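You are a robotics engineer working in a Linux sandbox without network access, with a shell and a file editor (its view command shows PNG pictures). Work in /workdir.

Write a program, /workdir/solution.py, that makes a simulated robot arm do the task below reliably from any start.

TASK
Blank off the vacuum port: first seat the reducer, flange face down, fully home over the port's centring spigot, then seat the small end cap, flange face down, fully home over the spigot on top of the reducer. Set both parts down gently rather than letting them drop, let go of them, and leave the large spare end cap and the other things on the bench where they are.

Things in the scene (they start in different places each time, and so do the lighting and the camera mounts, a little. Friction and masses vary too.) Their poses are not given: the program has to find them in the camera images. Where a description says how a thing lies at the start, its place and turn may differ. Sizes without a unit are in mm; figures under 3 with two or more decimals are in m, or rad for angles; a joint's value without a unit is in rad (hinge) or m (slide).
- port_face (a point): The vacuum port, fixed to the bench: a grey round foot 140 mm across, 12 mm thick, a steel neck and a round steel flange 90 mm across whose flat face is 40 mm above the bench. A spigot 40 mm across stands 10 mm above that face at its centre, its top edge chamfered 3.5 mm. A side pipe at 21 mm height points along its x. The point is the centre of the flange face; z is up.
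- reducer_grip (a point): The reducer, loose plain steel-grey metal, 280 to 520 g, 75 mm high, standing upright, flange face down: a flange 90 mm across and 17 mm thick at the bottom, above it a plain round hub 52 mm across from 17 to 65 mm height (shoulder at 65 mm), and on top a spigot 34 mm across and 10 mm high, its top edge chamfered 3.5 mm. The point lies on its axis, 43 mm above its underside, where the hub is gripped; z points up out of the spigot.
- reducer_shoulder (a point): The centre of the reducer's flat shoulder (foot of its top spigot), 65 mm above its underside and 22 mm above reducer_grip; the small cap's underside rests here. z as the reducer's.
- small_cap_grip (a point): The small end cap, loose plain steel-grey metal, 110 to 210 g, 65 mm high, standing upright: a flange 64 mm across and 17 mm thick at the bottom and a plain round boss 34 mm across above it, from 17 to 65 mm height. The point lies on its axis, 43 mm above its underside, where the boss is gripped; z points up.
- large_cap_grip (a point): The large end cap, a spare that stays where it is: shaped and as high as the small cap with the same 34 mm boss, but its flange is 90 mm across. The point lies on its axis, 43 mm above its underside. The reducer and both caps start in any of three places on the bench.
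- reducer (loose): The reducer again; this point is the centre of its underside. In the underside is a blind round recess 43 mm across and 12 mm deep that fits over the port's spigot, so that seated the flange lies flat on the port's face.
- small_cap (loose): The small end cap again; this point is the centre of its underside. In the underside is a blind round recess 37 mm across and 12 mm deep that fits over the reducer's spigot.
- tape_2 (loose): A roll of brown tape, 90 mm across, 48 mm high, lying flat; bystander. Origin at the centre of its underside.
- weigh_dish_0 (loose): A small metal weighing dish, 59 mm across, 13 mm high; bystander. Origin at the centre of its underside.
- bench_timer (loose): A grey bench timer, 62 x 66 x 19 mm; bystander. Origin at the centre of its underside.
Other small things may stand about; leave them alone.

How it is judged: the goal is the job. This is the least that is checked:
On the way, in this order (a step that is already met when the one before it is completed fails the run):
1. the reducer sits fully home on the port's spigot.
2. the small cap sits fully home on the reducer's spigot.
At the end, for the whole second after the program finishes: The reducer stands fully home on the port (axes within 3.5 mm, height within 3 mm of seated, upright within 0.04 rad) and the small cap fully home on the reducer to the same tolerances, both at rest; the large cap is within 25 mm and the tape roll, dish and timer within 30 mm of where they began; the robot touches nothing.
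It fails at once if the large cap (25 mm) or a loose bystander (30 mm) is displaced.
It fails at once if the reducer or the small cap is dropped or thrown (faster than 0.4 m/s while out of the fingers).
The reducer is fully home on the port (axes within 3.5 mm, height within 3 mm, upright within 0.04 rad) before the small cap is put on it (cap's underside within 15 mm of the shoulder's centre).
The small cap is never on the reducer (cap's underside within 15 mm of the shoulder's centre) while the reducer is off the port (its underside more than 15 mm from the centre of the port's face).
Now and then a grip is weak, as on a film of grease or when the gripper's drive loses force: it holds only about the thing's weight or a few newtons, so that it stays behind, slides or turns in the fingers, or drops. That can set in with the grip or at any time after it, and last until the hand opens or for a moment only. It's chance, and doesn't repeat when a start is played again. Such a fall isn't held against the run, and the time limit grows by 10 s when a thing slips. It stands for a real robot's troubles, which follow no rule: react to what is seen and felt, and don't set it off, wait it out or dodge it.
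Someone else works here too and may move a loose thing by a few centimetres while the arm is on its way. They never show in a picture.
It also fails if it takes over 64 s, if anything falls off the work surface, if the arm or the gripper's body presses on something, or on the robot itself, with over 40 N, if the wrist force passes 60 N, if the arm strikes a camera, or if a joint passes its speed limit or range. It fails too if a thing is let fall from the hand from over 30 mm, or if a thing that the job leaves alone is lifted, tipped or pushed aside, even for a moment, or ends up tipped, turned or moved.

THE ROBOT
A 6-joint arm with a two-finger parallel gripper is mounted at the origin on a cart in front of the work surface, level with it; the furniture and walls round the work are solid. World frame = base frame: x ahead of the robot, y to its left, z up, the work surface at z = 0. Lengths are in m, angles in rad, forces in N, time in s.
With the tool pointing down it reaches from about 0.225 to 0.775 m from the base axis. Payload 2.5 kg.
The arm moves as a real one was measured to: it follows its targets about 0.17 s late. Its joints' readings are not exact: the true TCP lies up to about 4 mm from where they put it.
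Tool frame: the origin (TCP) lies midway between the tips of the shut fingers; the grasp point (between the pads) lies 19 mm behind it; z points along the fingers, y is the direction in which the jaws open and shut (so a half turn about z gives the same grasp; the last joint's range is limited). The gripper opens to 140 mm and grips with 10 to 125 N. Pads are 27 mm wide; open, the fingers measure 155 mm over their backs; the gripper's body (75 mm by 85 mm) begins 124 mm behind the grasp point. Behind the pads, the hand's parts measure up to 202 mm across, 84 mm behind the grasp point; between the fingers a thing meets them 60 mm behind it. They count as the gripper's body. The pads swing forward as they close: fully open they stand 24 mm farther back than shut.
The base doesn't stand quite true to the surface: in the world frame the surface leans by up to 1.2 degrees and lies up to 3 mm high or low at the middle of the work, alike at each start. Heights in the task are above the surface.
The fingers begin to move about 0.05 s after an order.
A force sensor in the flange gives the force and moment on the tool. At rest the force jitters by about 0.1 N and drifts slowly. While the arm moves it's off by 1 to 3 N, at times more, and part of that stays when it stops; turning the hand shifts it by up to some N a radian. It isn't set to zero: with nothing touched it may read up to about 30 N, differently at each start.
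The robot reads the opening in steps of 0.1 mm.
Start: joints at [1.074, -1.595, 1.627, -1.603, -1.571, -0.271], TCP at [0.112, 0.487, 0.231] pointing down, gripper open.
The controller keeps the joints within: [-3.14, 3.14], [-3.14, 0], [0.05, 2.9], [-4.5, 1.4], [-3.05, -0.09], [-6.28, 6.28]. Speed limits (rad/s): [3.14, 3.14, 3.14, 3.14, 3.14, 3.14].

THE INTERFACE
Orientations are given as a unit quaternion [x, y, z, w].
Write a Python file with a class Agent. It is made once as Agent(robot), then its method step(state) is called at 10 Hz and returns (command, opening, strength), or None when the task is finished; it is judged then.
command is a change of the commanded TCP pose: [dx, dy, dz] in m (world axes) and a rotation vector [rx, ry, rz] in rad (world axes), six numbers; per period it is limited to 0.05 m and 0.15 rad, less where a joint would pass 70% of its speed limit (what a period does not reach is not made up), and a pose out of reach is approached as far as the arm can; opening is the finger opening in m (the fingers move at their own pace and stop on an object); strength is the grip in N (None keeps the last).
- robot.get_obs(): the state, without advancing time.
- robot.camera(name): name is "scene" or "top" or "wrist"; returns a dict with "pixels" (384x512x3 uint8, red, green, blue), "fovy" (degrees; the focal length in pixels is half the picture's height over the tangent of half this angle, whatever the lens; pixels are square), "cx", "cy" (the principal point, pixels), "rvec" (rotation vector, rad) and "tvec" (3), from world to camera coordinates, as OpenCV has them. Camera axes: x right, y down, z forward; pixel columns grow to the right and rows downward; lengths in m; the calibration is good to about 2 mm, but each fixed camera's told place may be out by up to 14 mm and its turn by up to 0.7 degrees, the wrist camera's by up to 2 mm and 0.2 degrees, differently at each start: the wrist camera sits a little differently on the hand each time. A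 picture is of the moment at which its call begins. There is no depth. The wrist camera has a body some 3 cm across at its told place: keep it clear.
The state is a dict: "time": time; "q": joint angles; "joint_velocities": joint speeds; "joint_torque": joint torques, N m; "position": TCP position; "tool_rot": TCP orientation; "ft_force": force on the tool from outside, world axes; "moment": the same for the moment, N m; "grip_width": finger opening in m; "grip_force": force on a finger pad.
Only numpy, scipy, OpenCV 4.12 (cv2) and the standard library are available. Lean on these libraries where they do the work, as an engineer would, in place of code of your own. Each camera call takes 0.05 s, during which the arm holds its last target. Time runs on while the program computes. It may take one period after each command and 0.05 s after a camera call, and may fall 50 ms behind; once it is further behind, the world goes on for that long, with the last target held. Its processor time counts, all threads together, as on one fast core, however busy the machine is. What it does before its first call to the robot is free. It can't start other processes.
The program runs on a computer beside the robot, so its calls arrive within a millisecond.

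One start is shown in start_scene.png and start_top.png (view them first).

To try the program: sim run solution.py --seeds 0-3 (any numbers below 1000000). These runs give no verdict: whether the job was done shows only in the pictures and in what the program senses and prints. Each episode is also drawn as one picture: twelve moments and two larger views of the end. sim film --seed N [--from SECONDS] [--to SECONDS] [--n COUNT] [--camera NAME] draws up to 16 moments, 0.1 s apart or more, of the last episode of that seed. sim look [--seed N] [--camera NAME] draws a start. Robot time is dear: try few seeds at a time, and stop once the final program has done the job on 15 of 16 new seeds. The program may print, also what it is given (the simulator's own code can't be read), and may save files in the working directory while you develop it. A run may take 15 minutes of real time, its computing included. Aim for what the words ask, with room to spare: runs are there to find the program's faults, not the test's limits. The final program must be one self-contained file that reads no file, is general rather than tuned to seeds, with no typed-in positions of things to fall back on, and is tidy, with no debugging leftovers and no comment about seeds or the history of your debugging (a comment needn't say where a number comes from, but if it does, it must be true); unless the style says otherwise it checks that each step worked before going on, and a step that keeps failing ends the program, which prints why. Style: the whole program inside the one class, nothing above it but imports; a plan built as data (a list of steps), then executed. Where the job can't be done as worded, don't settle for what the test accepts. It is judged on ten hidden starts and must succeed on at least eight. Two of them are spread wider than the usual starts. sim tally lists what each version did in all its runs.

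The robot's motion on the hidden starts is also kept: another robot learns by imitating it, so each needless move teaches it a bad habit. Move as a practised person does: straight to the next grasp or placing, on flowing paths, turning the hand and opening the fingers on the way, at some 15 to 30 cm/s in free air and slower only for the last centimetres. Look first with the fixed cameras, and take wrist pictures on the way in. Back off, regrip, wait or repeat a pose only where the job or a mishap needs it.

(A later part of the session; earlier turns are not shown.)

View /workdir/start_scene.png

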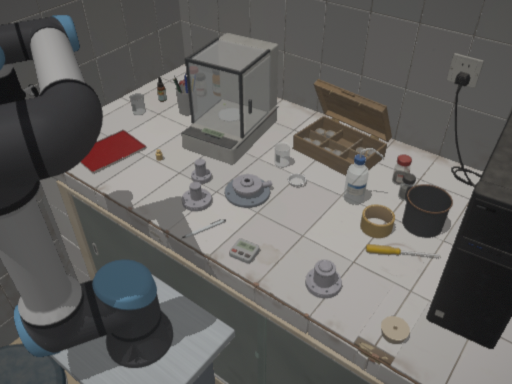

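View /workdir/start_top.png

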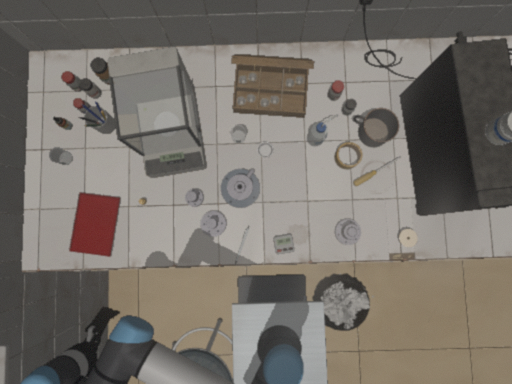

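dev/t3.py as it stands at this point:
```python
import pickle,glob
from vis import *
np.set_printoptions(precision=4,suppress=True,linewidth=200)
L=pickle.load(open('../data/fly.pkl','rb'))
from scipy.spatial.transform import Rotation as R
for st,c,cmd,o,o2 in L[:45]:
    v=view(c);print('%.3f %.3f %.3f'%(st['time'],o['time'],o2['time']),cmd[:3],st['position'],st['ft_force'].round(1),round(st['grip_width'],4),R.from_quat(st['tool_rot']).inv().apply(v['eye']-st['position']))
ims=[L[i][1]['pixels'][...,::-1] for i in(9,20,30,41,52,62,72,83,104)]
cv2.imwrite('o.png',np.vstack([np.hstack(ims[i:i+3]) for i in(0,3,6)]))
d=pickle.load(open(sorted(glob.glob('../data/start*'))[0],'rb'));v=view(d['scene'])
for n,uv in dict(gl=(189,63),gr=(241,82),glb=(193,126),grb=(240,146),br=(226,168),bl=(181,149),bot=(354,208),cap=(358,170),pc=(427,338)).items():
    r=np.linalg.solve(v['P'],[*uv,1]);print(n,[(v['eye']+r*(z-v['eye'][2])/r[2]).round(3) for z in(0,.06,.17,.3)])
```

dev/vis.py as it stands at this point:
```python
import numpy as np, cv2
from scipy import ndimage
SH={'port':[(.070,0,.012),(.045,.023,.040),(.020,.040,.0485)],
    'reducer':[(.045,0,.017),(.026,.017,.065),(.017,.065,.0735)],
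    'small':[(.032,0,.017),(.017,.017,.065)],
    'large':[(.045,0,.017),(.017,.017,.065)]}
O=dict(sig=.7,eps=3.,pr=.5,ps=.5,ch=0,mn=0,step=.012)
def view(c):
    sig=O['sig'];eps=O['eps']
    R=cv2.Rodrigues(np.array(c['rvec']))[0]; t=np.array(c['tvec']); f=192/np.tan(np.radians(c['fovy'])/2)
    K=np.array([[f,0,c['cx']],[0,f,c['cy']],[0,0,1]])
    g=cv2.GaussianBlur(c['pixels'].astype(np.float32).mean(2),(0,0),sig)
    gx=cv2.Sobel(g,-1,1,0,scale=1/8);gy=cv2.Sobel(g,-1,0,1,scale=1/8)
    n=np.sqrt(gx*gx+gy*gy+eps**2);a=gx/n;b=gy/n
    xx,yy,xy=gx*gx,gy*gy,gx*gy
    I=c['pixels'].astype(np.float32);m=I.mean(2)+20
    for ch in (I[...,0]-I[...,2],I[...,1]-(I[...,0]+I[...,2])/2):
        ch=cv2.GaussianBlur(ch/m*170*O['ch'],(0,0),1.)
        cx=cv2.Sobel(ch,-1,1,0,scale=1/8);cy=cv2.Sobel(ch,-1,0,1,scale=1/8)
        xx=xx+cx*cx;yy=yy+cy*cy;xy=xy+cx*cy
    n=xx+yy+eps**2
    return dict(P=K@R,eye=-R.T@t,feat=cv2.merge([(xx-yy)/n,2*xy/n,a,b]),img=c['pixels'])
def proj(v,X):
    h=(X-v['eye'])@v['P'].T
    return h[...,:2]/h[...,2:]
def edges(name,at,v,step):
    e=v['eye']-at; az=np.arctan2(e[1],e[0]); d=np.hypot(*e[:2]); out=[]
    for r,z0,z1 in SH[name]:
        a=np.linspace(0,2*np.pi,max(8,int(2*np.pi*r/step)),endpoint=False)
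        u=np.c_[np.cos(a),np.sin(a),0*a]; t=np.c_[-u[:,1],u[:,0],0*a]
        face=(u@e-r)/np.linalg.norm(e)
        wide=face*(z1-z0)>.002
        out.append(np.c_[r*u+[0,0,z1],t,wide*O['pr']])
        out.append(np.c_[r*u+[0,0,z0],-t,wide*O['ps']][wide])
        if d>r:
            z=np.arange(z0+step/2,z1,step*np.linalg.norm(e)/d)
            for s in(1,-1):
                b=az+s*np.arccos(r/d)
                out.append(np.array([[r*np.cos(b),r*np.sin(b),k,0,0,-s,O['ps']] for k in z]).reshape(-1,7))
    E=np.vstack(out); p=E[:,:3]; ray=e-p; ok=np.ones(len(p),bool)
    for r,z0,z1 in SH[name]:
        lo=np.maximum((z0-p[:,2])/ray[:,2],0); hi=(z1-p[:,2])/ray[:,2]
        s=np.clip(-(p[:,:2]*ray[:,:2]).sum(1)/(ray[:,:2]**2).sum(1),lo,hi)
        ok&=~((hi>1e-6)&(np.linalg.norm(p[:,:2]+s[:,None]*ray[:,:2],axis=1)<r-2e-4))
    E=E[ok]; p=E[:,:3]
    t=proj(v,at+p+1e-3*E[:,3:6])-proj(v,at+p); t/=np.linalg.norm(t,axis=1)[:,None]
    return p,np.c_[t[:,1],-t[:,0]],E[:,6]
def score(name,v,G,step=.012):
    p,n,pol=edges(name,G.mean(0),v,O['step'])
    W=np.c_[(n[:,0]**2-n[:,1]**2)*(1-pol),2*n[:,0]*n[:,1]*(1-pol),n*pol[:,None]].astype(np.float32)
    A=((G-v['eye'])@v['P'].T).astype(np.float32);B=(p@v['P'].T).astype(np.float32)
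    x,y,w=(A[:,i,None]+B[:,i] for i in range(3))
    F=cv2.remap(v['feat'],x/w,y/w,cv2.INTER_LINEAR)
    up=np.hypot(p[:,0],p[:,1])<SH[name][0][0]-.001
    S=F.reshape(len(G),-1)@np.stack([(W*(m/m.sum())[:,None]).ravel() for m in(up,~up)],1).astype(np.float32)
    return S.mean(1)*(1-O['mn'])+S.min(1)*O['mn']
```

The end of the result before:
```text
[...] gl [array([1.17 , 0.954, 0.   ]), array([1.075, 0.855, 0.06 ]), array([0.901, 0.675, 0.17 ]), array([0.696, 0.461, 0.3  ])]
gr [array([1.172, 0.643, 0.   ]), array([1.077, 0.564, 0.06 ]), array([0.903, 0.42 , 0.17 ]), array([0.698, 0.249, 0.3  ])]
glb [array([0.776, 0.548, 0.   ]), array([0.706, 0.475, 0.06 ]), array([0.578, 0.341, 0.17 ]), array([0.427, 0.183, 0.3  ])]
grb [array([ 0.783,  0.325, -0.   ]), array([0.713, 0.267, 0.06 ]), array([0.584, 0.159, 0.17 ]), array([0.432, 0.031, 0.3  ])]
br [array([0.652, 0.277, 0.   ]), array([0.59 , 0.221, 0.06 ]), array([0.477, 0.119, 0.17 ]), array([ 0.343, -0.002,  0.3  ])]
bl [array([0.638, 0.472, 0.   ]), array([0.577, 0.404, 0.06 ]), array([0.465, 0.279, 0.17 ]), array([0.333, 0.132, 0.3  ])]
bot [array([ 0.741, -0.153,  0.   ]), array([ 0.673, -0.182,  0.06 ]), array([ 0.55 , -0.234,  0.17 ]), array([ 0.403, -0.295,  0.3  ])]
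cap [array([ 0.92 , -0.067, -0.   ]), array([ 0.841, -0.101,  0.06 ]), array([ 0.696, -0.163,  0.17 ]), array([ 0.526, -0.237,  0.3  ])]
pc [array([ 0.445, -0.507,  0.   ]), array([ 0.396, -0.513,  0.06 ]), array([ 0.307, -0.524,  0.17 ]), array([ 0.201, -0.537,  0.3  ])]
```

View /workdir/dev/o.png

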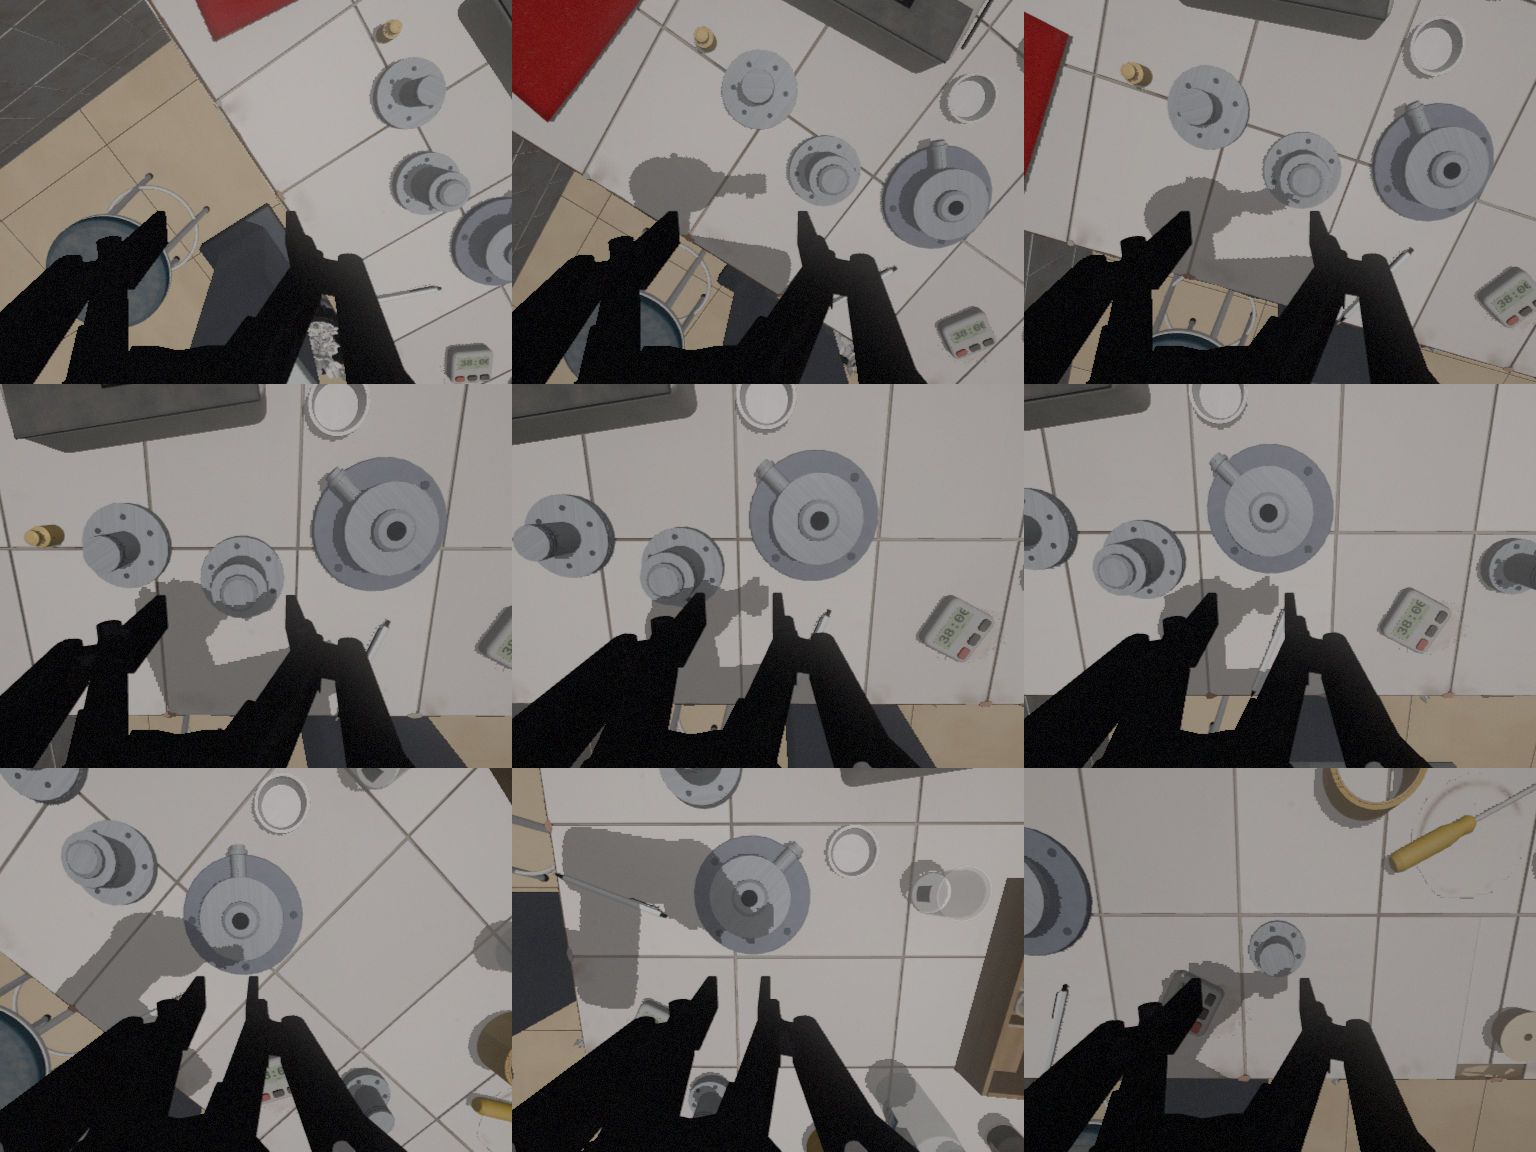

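```bash
cd /workdir/dev; cat > t4.py <<'E'
import pickle,time
from vis import *
from scipy.optimize import least_squares
from scipy.spatial.transform import Rotation as R
np.set_printoptions(precision=4,suppress=True,linewidth=200)
O.update(sig=.7,eps=2.5,pr=.5,ps=.3,ch=4,mn=.5,step=.009)
L=pickle.load(open('../data/fly.pkl','rb'))
# lens check: homography residual of tile-plane tracks vs k1, by plumb lines
lsd=cv2.createLineSegmentDetector();curves=[]
for st,c,*_ in L[20::3]:
    g=cv2.GaussianBlur(c['pixels'].mean(2).astype(np.float32),(0,0),1.)
    for l in lsd.detect(g.astype(np.uint8))[0][:,0]:
        a,b=l[:2],l[2:];n=np.linalg.norm(b-a)
        if n<130:continue
        t=(b-a)/n;nn=np.array([-t[1],t[0]]);P=a+np.arange(5,n-5,2)[:,None]*t;k=np.arange(-3,3.1,.5)
        Q=(P[:,None]+k[:,None]*nn).astype(np.float32);s=np.gradient(cv2.remap(g,Q[...,0],Q[...,1],1),axis=1);s*=np.sign(s[:,6].mean());w=np.maximum(s,0)**2+1e-9
        curves.append((P+((w*k).sum(1)/w.sum(1))[:,None]*nn-[c['cx'],c['cy']])/298.5)
print(len(curves))
for k1 in np.arange(-.08,.081,.01):
    e=[]
    for P in curves:
        U=cv2.undistortPoints(P[:,None],np.eye(3),np.array([k1,0,0,0]))[:,0];U=U-U.mean(0);n=np.linalg.svd(U,full_matrices=False)[2][1];e.append(np.minimum(abs(U@n)*298,.5))
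    print(round(k1,2),np.sqrt((np.concatenate(e)**2).mean()).round(4),end='; ')
print()
def fit(name,at,v):
    I=cv2.GaussianBlur(v['img'].astype(np.float32),(0,0),.7);m=I.mean(2,keepdims=True);I=m+(I-m)*3
    for rng in(4,2.5,1.5):
        p,n,_=edges(name,at,v,.003);uv=proj(v,at+p);k=np.arange(-rng-1,rng+1.1,.5)
        Q=(uv[:,None]+k[:,None]*n[:,None]).astype(np.float32);S=cv2.remap(I,Q[...,0],Q[...,1],cv2.INTER_CUBIC)
        g=np.linalg.norm(S[:,2:]-S[:,:-2],axis=2);j=g[:,1:-1].argmax(1)+1;i=np.arange(len(p));a,b,c=g[i,j-1],g[i,j],g[i,j+1]
        ok=(b>a)&(b>c)&(b>3)&(S.mean(2).min(1)>25)
        d=k[j+1]+.25*(a-c)/(a-2*b+c-1e-9);T=uv+d[:,None]*n
        if ok.sum()<20:return at,0,0,T[ok]
        s=least_squares(lambda x:((proj(v,x+p[ok])-T[ok])*n[ok]).sum(1),at,loss='cauchy',f_scale=.4,x_scale=1e-3);at=s.x
    return at,(abs(s.fun)<.7).sum()/len(p),np.median(abs(s.fun)),T[ok]
E=dict(port=(.52,.125,0),reducer=(.465,.27,0),large=(.497,.39,0),small=(.455,-.15,0));ims=[]
g=np.arange(-.03,.03,.0015);D=np.stack(np.meshgrid(g,g,[0.]),-1).reshape(-1,3)
for name in E:
    print(name)
    for i in range(8,105,4):
        v=view(L[i][1]);uv=proj(v,np.array(E[name]))
        if not(30<uv[0]<480 and 30<uv[1]<250):continue
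        s=score(name,v,D+E[name]);at,q,r,T=fit(name,D[s.argmax()]+E[name],v)
        print(i,uv.round(),(at*1e3).round(1),'%.2f %.2f %.2f'%(s.max(),q,r),np.abs(L[i][0]['joint_velocities']).max().round(2))
        if i in(40,60) or (name=='small' and i in(96,104)):
            I=cv2.resize(v['img'][...,::-1],None,fx=3,fy=3,interpolation=2)
            for q in proj(v,at+edges(name,at,v,.005)[0]):cv2.circle(I,tuple((q*3+1).round().astype(int).tolist()),1,(0,0,255),-1)
            ims.append(cv2.getRectSubPix(I,(450,450),tuple(uv*3)))
ims+=[ims[0]*0]*8
cv2.imwrite('o.png',np.vstack([np.hstack(ims[:4]),np.hstack(ims[4:8])]))
E
python3 t4.py
```

View /workdir/dev/o.png

```text
215
-0.08 0.3027; -0.07 0.2803; -0.06 0.2558; -0.05 0.2295; -0.04 0.2019; -0.03 0.1727; -0.02 0.1438; -0.01 0.1203; -0.0 0.1116; 0.01 0.119; 0.02 0.136; 0.03 0.1545; 0.04 0.1716; 0.05 0.1868; 0.06 0.2007; 0.07 0.2136; 0.08 0.2254; 
port
12 [463. 207.] [519.6 116.5  -9. ] 0.58 0.66 0.26 0.32
16 [424. 195.] [519.5 117.3  -8.7] 0.66 0.72 0.25 0.09
20 [420. 195.] [519.6 117.3  -8.8] 0.66 0.73 0.26 0.0
24 [419. 192.] [519.6 117.4  -8.8] 0.65 0.72 0.26 0.11
28 [411. 173.] [519.7 117.9  -8.4] 0.64 0.77 0.31 0.25
32 [393. 154.] [520.1 118.6  -7.8] 0.62 0.73 0.30 0.26
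36 [376. 145.] [520.4 119.1  -7.7] 0.62 0.69 0.37 0.13
40 [372. 144.] [520.4 119.1  -7.6] 0.64 0.71 0.38 0.0
44 [371. 143.] [520.5 119.2  -7.6] 0.64 0.70 0.38 0.03
48 [343. 140.] [520.4 119.6  -7.6] 0.67 0.69 0.35 0.14
52 [297. 135.] [520.8 120.7  -7. ] 0.74 0.88 0.30 0.18
56 [256. 130.] [521.1 120.9  -7.2] 0.74 0.95 0.17 0.12
60 [243. 128.] [521.3 121.   -7.2] 0.76 0.94 0.18 0.0
64 [243. 129.] [521.3 121.   -7.2] 0.76 0.94 0.17 0.06
68 [245. 137.] [520.8 120.8  -7.1] 0.74 0.94 0.18 0.79
72 [240. 146.] [520.1 120.2  -7.1] 0.75 0.92 0.23 1.07
76 [236. 135.] [520.  119.3  -6.6] 0.73 0.89 0.23 0.81
80 [239. 124.] [520.1 118.8  -6.7] 0.68 0.93 0.20 0.1
84 [240. 124.] [520.2 118.7  -6.6] 0.70 0.92 0.22 0.0
88 [234. 110.] [520.2 119.1  -6.8] 0.73 0.96 0.22 0.42
92 [183.  67.] [520.6 120.4  -6. ] 0.69 0.72 0.43 0.69
96 [74. 70.] [521.2 124.   -7.5] 0.69 0.66 0.36 0.61
reducer
8 [439. 189.] [465.2 260.7  -9.7] 0.77 0.72 0.29 0.41
12 [366. 161.] [465.1 262.1  -9.5] 0.74 0.69 0.30 0.32
16 [312. 166.] [465.3 263.2  -8.3] 0.70 0.65 0.26 0.09
20 [307. 168.] [465.2 263.1  -8.6] 0.69 0.70 0.21 0.0
24 [305. 167.] [465.1 266.1  -1.5] 0.67 0.52 0.49 0.11
28 [286. 166.] [465.8 265.3  -4.1] 0.64 0.55 0.46 0.25
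32 [260. 175.] [466.8 265.   -3.6] 0.63 0.68 0.30 0.26
36 [241. 189.] [467.4 264.7  -3.7] 0.66 0.60 0.44 0.13
40 [238. 193.] [467.1 264.7  -4.3] 0.68 0.52 0.52 0.0
44 [236. 193.] [467.3 264.7  -3.9] 0.67 0.54 0.56 0.03
48 [211. 189.] [465.7 265.3  -7.5] 0.60 0.62 0.34 0.14
52 [168. 183.] [465.9 266.2  -7.6] 0.65 0.73 0.28 0.18
56 [131. 178.] [466.1 267.   -7.7] 0.77 0.80 0.29 0.12
60 [119. 176.] [466.2 267.2  -7.6] 0.77 0.78 0.33 0.0
64 [119. 176.] [466.2 267.2  -7.7] 0.77 0.78 0.32 0.06
68 [113. 156.] [465.6 267.   -7.6] 0.79 0.80 0.30 0.79
72 [113.  94.] [464.9 266.3  -7.5] 0.79 0.81 0.30 1.07
large
8 [429. 103.] [499.9 383.7 -10.5] 0.72 0.77 0.22 0.41
12 [324.  76.] [499.7 385.4  -9.3] 0.66 0.71 0.23 0.32
16 [251.  88.] [498.8 386.2  -4.1] 0.63 0.78 0.36 0.09
20 [244.  91.] [499.  386.2  -4.4] 0.62 0.82 0.35 0.0
24 [239.  91.] [499.2 386.4  -5.2] 0.64 0.86 0.34 0.11
28 [205.  99.] [499.7 386.1  -4.5] 0.72 0.78 0.25 0.25
32 [161. 126.] [499.9 387.9  -7.7] 0.67 0.78 0.25 0.26
36 [132. 157.] [500.1 388.5  -7.7] 0.76 0.81 0.28 0.13
40 [127. 164.] [500.2 388.6  -7.7] 0.71 0.82 0.28 0.0
44 [126. 164.] [500.1 388.6  -7.5] 0.71 0.82 0.32 0.03
48 [101. 161.] [500.1 389.   -7.6] 0.71 0.86 0.32 0.14
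52 [ 59. 155.] [500.3 389.7  -7.3] 0.74 0.85 0.36 0.18
small
60 [477. 185.] [ 459.8 -161.1   -7.6] 0.47 0.56 0.26 0.0
64 [477. 186.] [ 459.8 -160.9   -7.4] 0.48 0.58 0.21 0.06
68 [449. 240.] [ 459.1 -160.9   -7.1] 0.80 0.82 0.27 0.79
96 [279. 215.] [ 459.9 -158.3   -5.9] 0.62 0.70 0.29 0.61
100 [251. 187.] [ 463.8 -156.8    2.4] 0.75 0.66 0.36 0.18
104 [247. 185.] [ 463.6 -157.     1. ] 0.67 0.60 0.36 0.0
```

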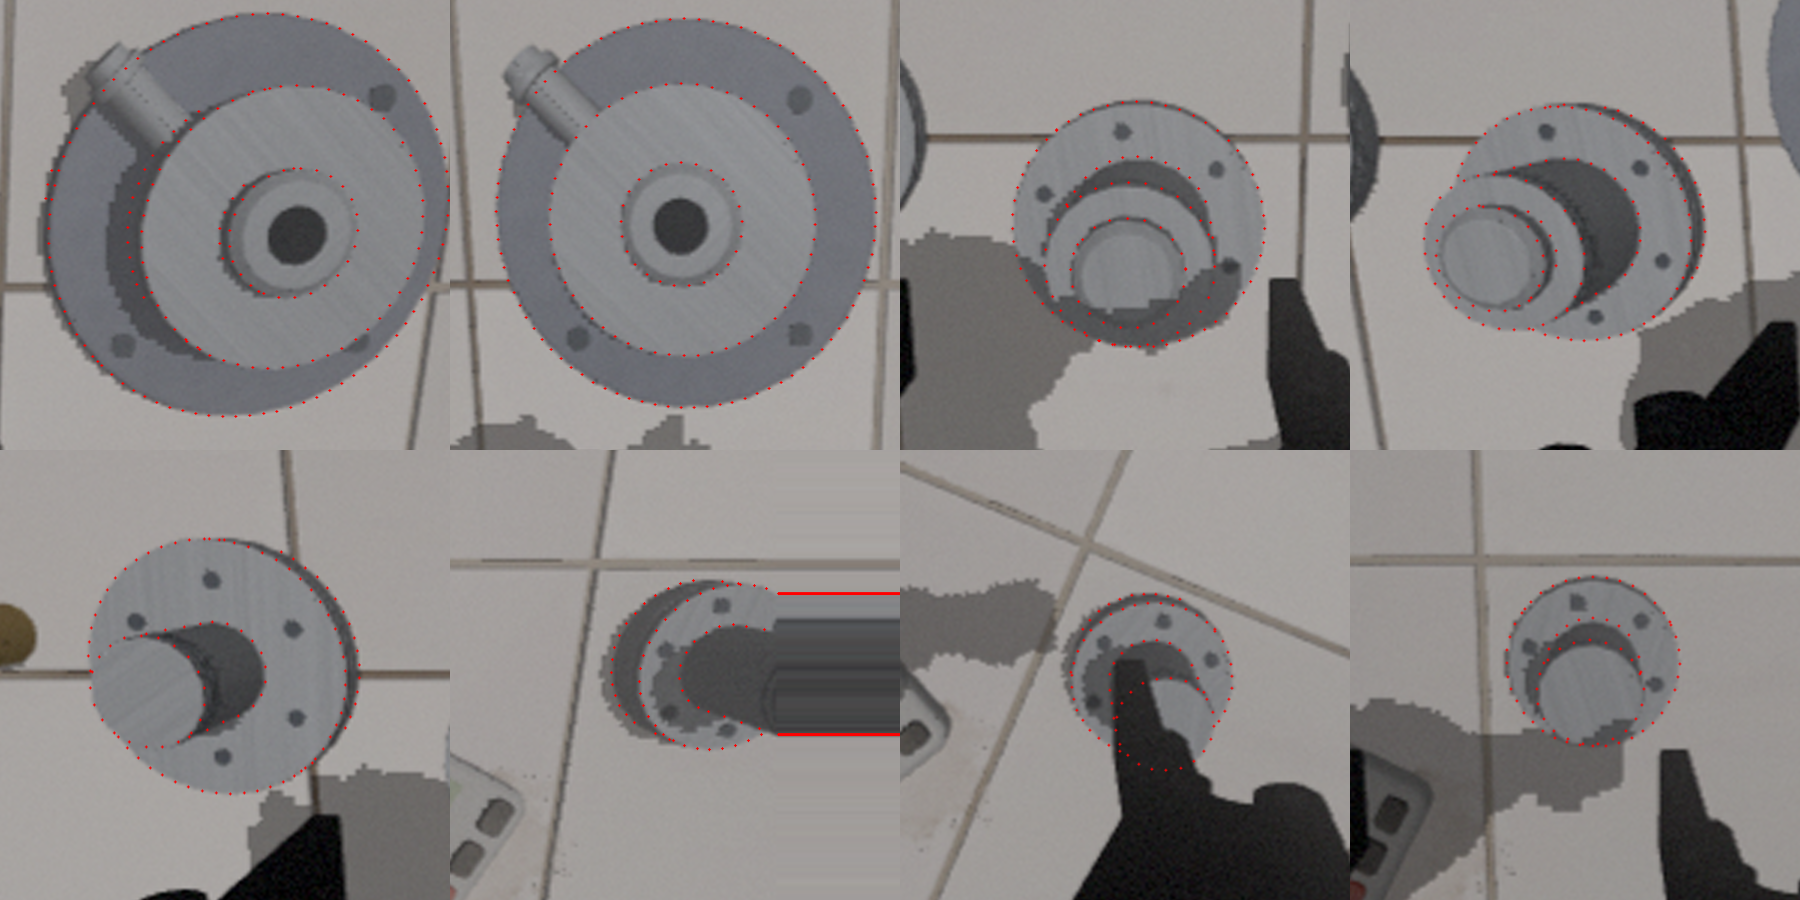

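```bash
cd /workdir/dev; sed -i 's/(z1-z0)>.002/(z1-z0)>step*.12/' vis.py; python3 - <<'E'
s=open('t4.py').read()
s=s[:s.index('# lens')]+s[s.index('def fit'):]
s=s.replace("p,n,_=edges","p,n,pol=edges").replace("axis=2);j=","axis=2)*np.where((pol>0)[:,None]&((S[:,2:]-S[:,:-2]).sum(2)<0),.25,1);j=")
s=s.replace("    print(name)\n","    print(name);A=np.zeros((3,3));b=np.zeros(3)\n")
s=s.replace("        if i in(40","        if 36<=i<=64:\n            u=at-v['eye'];u/=np.linalg.norm(u);M=np.eye(3)-np.outer(u,u);A+=M;b+=M@at\n            if i==64 or (i==52 and name=='large'):print('   tri',np.linalg.solve(A,b)*1e3)\n        if i in(40")
s=s.replace("fx=3,fy=3","fx=8,fy=8").replace("q*3+1","q*8+3.5").replace("(450,450),tuple(uv*3)","(900,900),tuple(uv*8)").replace("np.hstack(ims[:4]),np.hstack(ims[4:8])","np.hstack(ims[1:3]),np.hstack([ims[4],ims[7]])")
open('t5.py','w').write(s)
E
python3 t5.py
cat > t6.py <<'E'
import pickle,glob
from vis import *
xs=np.arange(.85,.2,-.004);ys=np.arange(.62,-.62,-.004)
G=np.stack(np.meshgrid(xs,ys,[0.],indexing='ij'),-1)[:,:,0];ims=[]
fs=sorted(glob.glob('../data/start*'))
for f in [fs[i] for i in(0,3,4,7,10,11,20,23,26)]:
    d=pickle.load(open(f,'rb'));C=[];row=[]
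    for c in('top','scene'):
        v=view(d[c]);w=lambda I,z:cv2.remap(I,proj(v,G+[0,0,z]).astype(np.float32),None,1,borderMode=cv2.BORDER_REPLICATE)
        I=cv2.medianBlur(v['img'],5).astype(np.float32);b=np.median(w(I,0)[50:140,40:-40].reshape(-1,3),0)
        fg=np.maximum(abs(I-b).max(2)/b.mean()/.2-.5,cv2.morphologyEx(I,cv2.MORPH_GRADIENT,np.ones((3,3))).max(2)/b.mean()/.08-.5).clip(0,1)
        fg=cv2.morphologyEx(fg,cv2.MORPH_CLOSE,cv2.getStructuringElement(2,(11,11)))
        C.append(np.array([w(fg,z) for z in np.arange(.01,.25,.02)]))
        if c=='top':row.append(w(v['img'],0)[...,::-1])
        row.append(np.dstack([w(fg,0)*255]*3))
    for k in(3,7,12):row.append(np.dstack([(C[0][:k]*C[1][:k]).mean(0)**2*255]*3))
    ims.append(np.hstack(row))
cv2.imwrite('o2.png',np.vstack(ims).astype(np.uint8))
E
python3 t6.py
```

View /workdir/dev/o.png

View /workdir/dev/o2.png

```text
port
12 [463. 207.] [519.6 116.4  -9. ] 0.58 0.68 0.27 0.32
16 [424. 195.] [519.6 117.2  -8.7] 0.66 0.74 0.28 0.09
20 [420. 195.] [519.6 117.2  -8.9] 0.66 0.75 0.28 0.0
24 [419. 192.] [519.6 117.3  -8.8] 0.65 0.74 0.29 0.11
28 [411. 173.] [519.7 117.8  -8.5] 0.63 0.77 0.33 0.25
32 [393. 154.] [520.1 118.6  -7.9] 0.60 0.72 0.34 0.26
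36 [376. 145.] [520.4 118.9  -7.8] 0.61 0.72 0.40 0.13
40 [372. 144.] [520.4 119.   -7.8] 0.59 0.71 0.39 0.0
44 [371. 143.] [520.4 119.1  -7.7] 0.60 0.73 0.41 0.03
48 [343. 140.] [520.4 119.4  -7.9] 0.65 0.72 0.38 0.14
52 [297. 135.] [520.7 120.6  -7. ] 0.74 0.88 0.29 0.18
56 [256. 130.] [521.1 120.9  -7.2] 0.74 0.95 0.17 0.12
60 [243. 128.] [521.3 121.   -7.2] 0.76 0.94 0.18 0.0
64 [243. 129.] [521.3 121.   -7.2] 0.76 0.94 0.17 0.06
   tri [520.9644 120.955   -2.7349]
68 [245. 137.] [520.8 120.8  -7.1] 0.74 0.94 0.18 0.79
72 [240. 146.] [520.1 120.2  -7.1] 0.75 0.91 0.23 1.07
76 [236. 135.] [520.  119.3  -6.6] 0.73 0.89 0.23 0.81
80 [239. 124.] [520.1 118.8  -6.7] 0.68 0.92 0.20 0.1
84 [240. 124.] [520.2 118.7  -6.6] 0.70 0.92 0.22 0.0
88 [234. 110.] [520.2 119.1  -6.8] 0.73 0.96 0.22 0.42
92 [183.  67.] [520.3 120.8  -6.3] 0.68 0.76 0.42 0.69
96 [74. 70.] [521.2 124.   -7.5] 0.68 0.70 0.36 0.61
reducer
8 [439. 189.] [465.3 260.7  -9.8] 0.77 0.77 0.28 0.41
12 [366. 161.] [465.2 262.   -9.7] 0.74 0.72 0.31 0.32
16 [312. 166.] [465.1 263.1  -8.4] 0.69 0.66 0.30 0.09
20 [307. 168.] [465.1 263.1  -8.6] 0.68 0.70 0.27 0.0
24 [305. 167.] [465.1 263.2  -8.7] 0.66 0.69 0.27 0.11
28 [286. 166.] [465.2 263.6  -8.6] 0.64 0.67 0.29 0.25
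32 [260. 175.] [465.3 264.4  -7.8] 0.63 0.66 0.41 0.26
36 [241. 189.] [465.6 264.9  -6.7] 0.66 0.69 0.40 0.13
40 [238. 193.] [465.6 265.   -7.4] 0.65 0.77 0.37 0.0
44 [236. 193.] [465.6 264.9  -7.1] 0.64 0.74 0.35 0.03
48 [211. 189.] [465.6 265.4  -7.5] 0.61 0.77 0.33 0.14
52 [168. 183.] [465.8 266.2  -7.5] 0.64 0.80 0.27 0.18
56 [131. 178.] [466.1 267.   -7.8] 0.77 0.86 0.28 0.12
60 [119. 176.] [466.2 267.4  -7.8] 0.77 0.84 0.30 0.0
64 [119. 176.] [466.2 267.4  -7.9] 0.78 0.84 0.28 0.06
   tri [466.99   264.6201  -1.7865]
68 [113. 156.] [465.6 267.1  -7.7] 0.77 0.86 0.28 0.79
72 [113.  94.] [464.8 266.4  -7.7] 0.79 0.86 0.29 1.07
large
8 [429. 103.] [500.1 383.6 -10.9] 0.72 0.81 0.23 0.41
12 [324.  76.] [499.7 385.5  -9.2] 0.64 0.73 0.25 0.32
16 [251.  88.] [498.9 386.3  -4.3] 0.63 0.78 0.37 0.09
20 [244.  91.] [499.  386.3  -4.4] 0.62 0.83 0.36 0.0
24 [239.  91.] [499.1 386.5  -5.2] 0.62 0.84 0.36 0.11
28 [205.  99.] [499.6 386.7  -5.9] 0.72 0.78 0.35 0.25
32 [161. 126.] [499.9 388.   -7.8] 0.67 0.85 0.26 0.26
36 [132. 157.] [500.1 388.6  -7.8] 0.75 0.85 0.27 0.13
40 [127. 164.] [500.2 388.7  -7.7] 0.70 0.90 0.25 0.0
44 [126. 164.] [500.1 388.6  -7.5] 0.71 0.86 0.31 0.03
48 [101. 161.] [500.1 389.1  -7.7] 0.71 0.87 0.32 0.14
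52 [ 59. 155.] [500.3 389.8  -7.5] 0.72 0.87 0.33 0.18
   tri [500.8378 386.1747  -1.9348]
small
60 [477. 185.] [ 459.7 -161.5   -8.2] 0.46 0.59 0.27 0.0
64 [477. 186.] [ 459.8 -161.2   -7.8] 0.47 0.60 0.23 0.06
   tri [ 458.9376 -164.5038  -12.128 ]
68 [449. 240.] [ 459.1 -161.1   -7.3] 0.80 0.87 0.26 0.79
96 [279. 215.] [ 459.9 -158.1   -5.3] 0.62 0.70 0.28 0.61
100 [251. 187.] [ 460.9 -157.1   -5.8] 0.74 0.75 0.36 0.18
104 [247. 185.] [ 461.  -157.1   -6.2] 0.67 0.77 0.37 0.0
```

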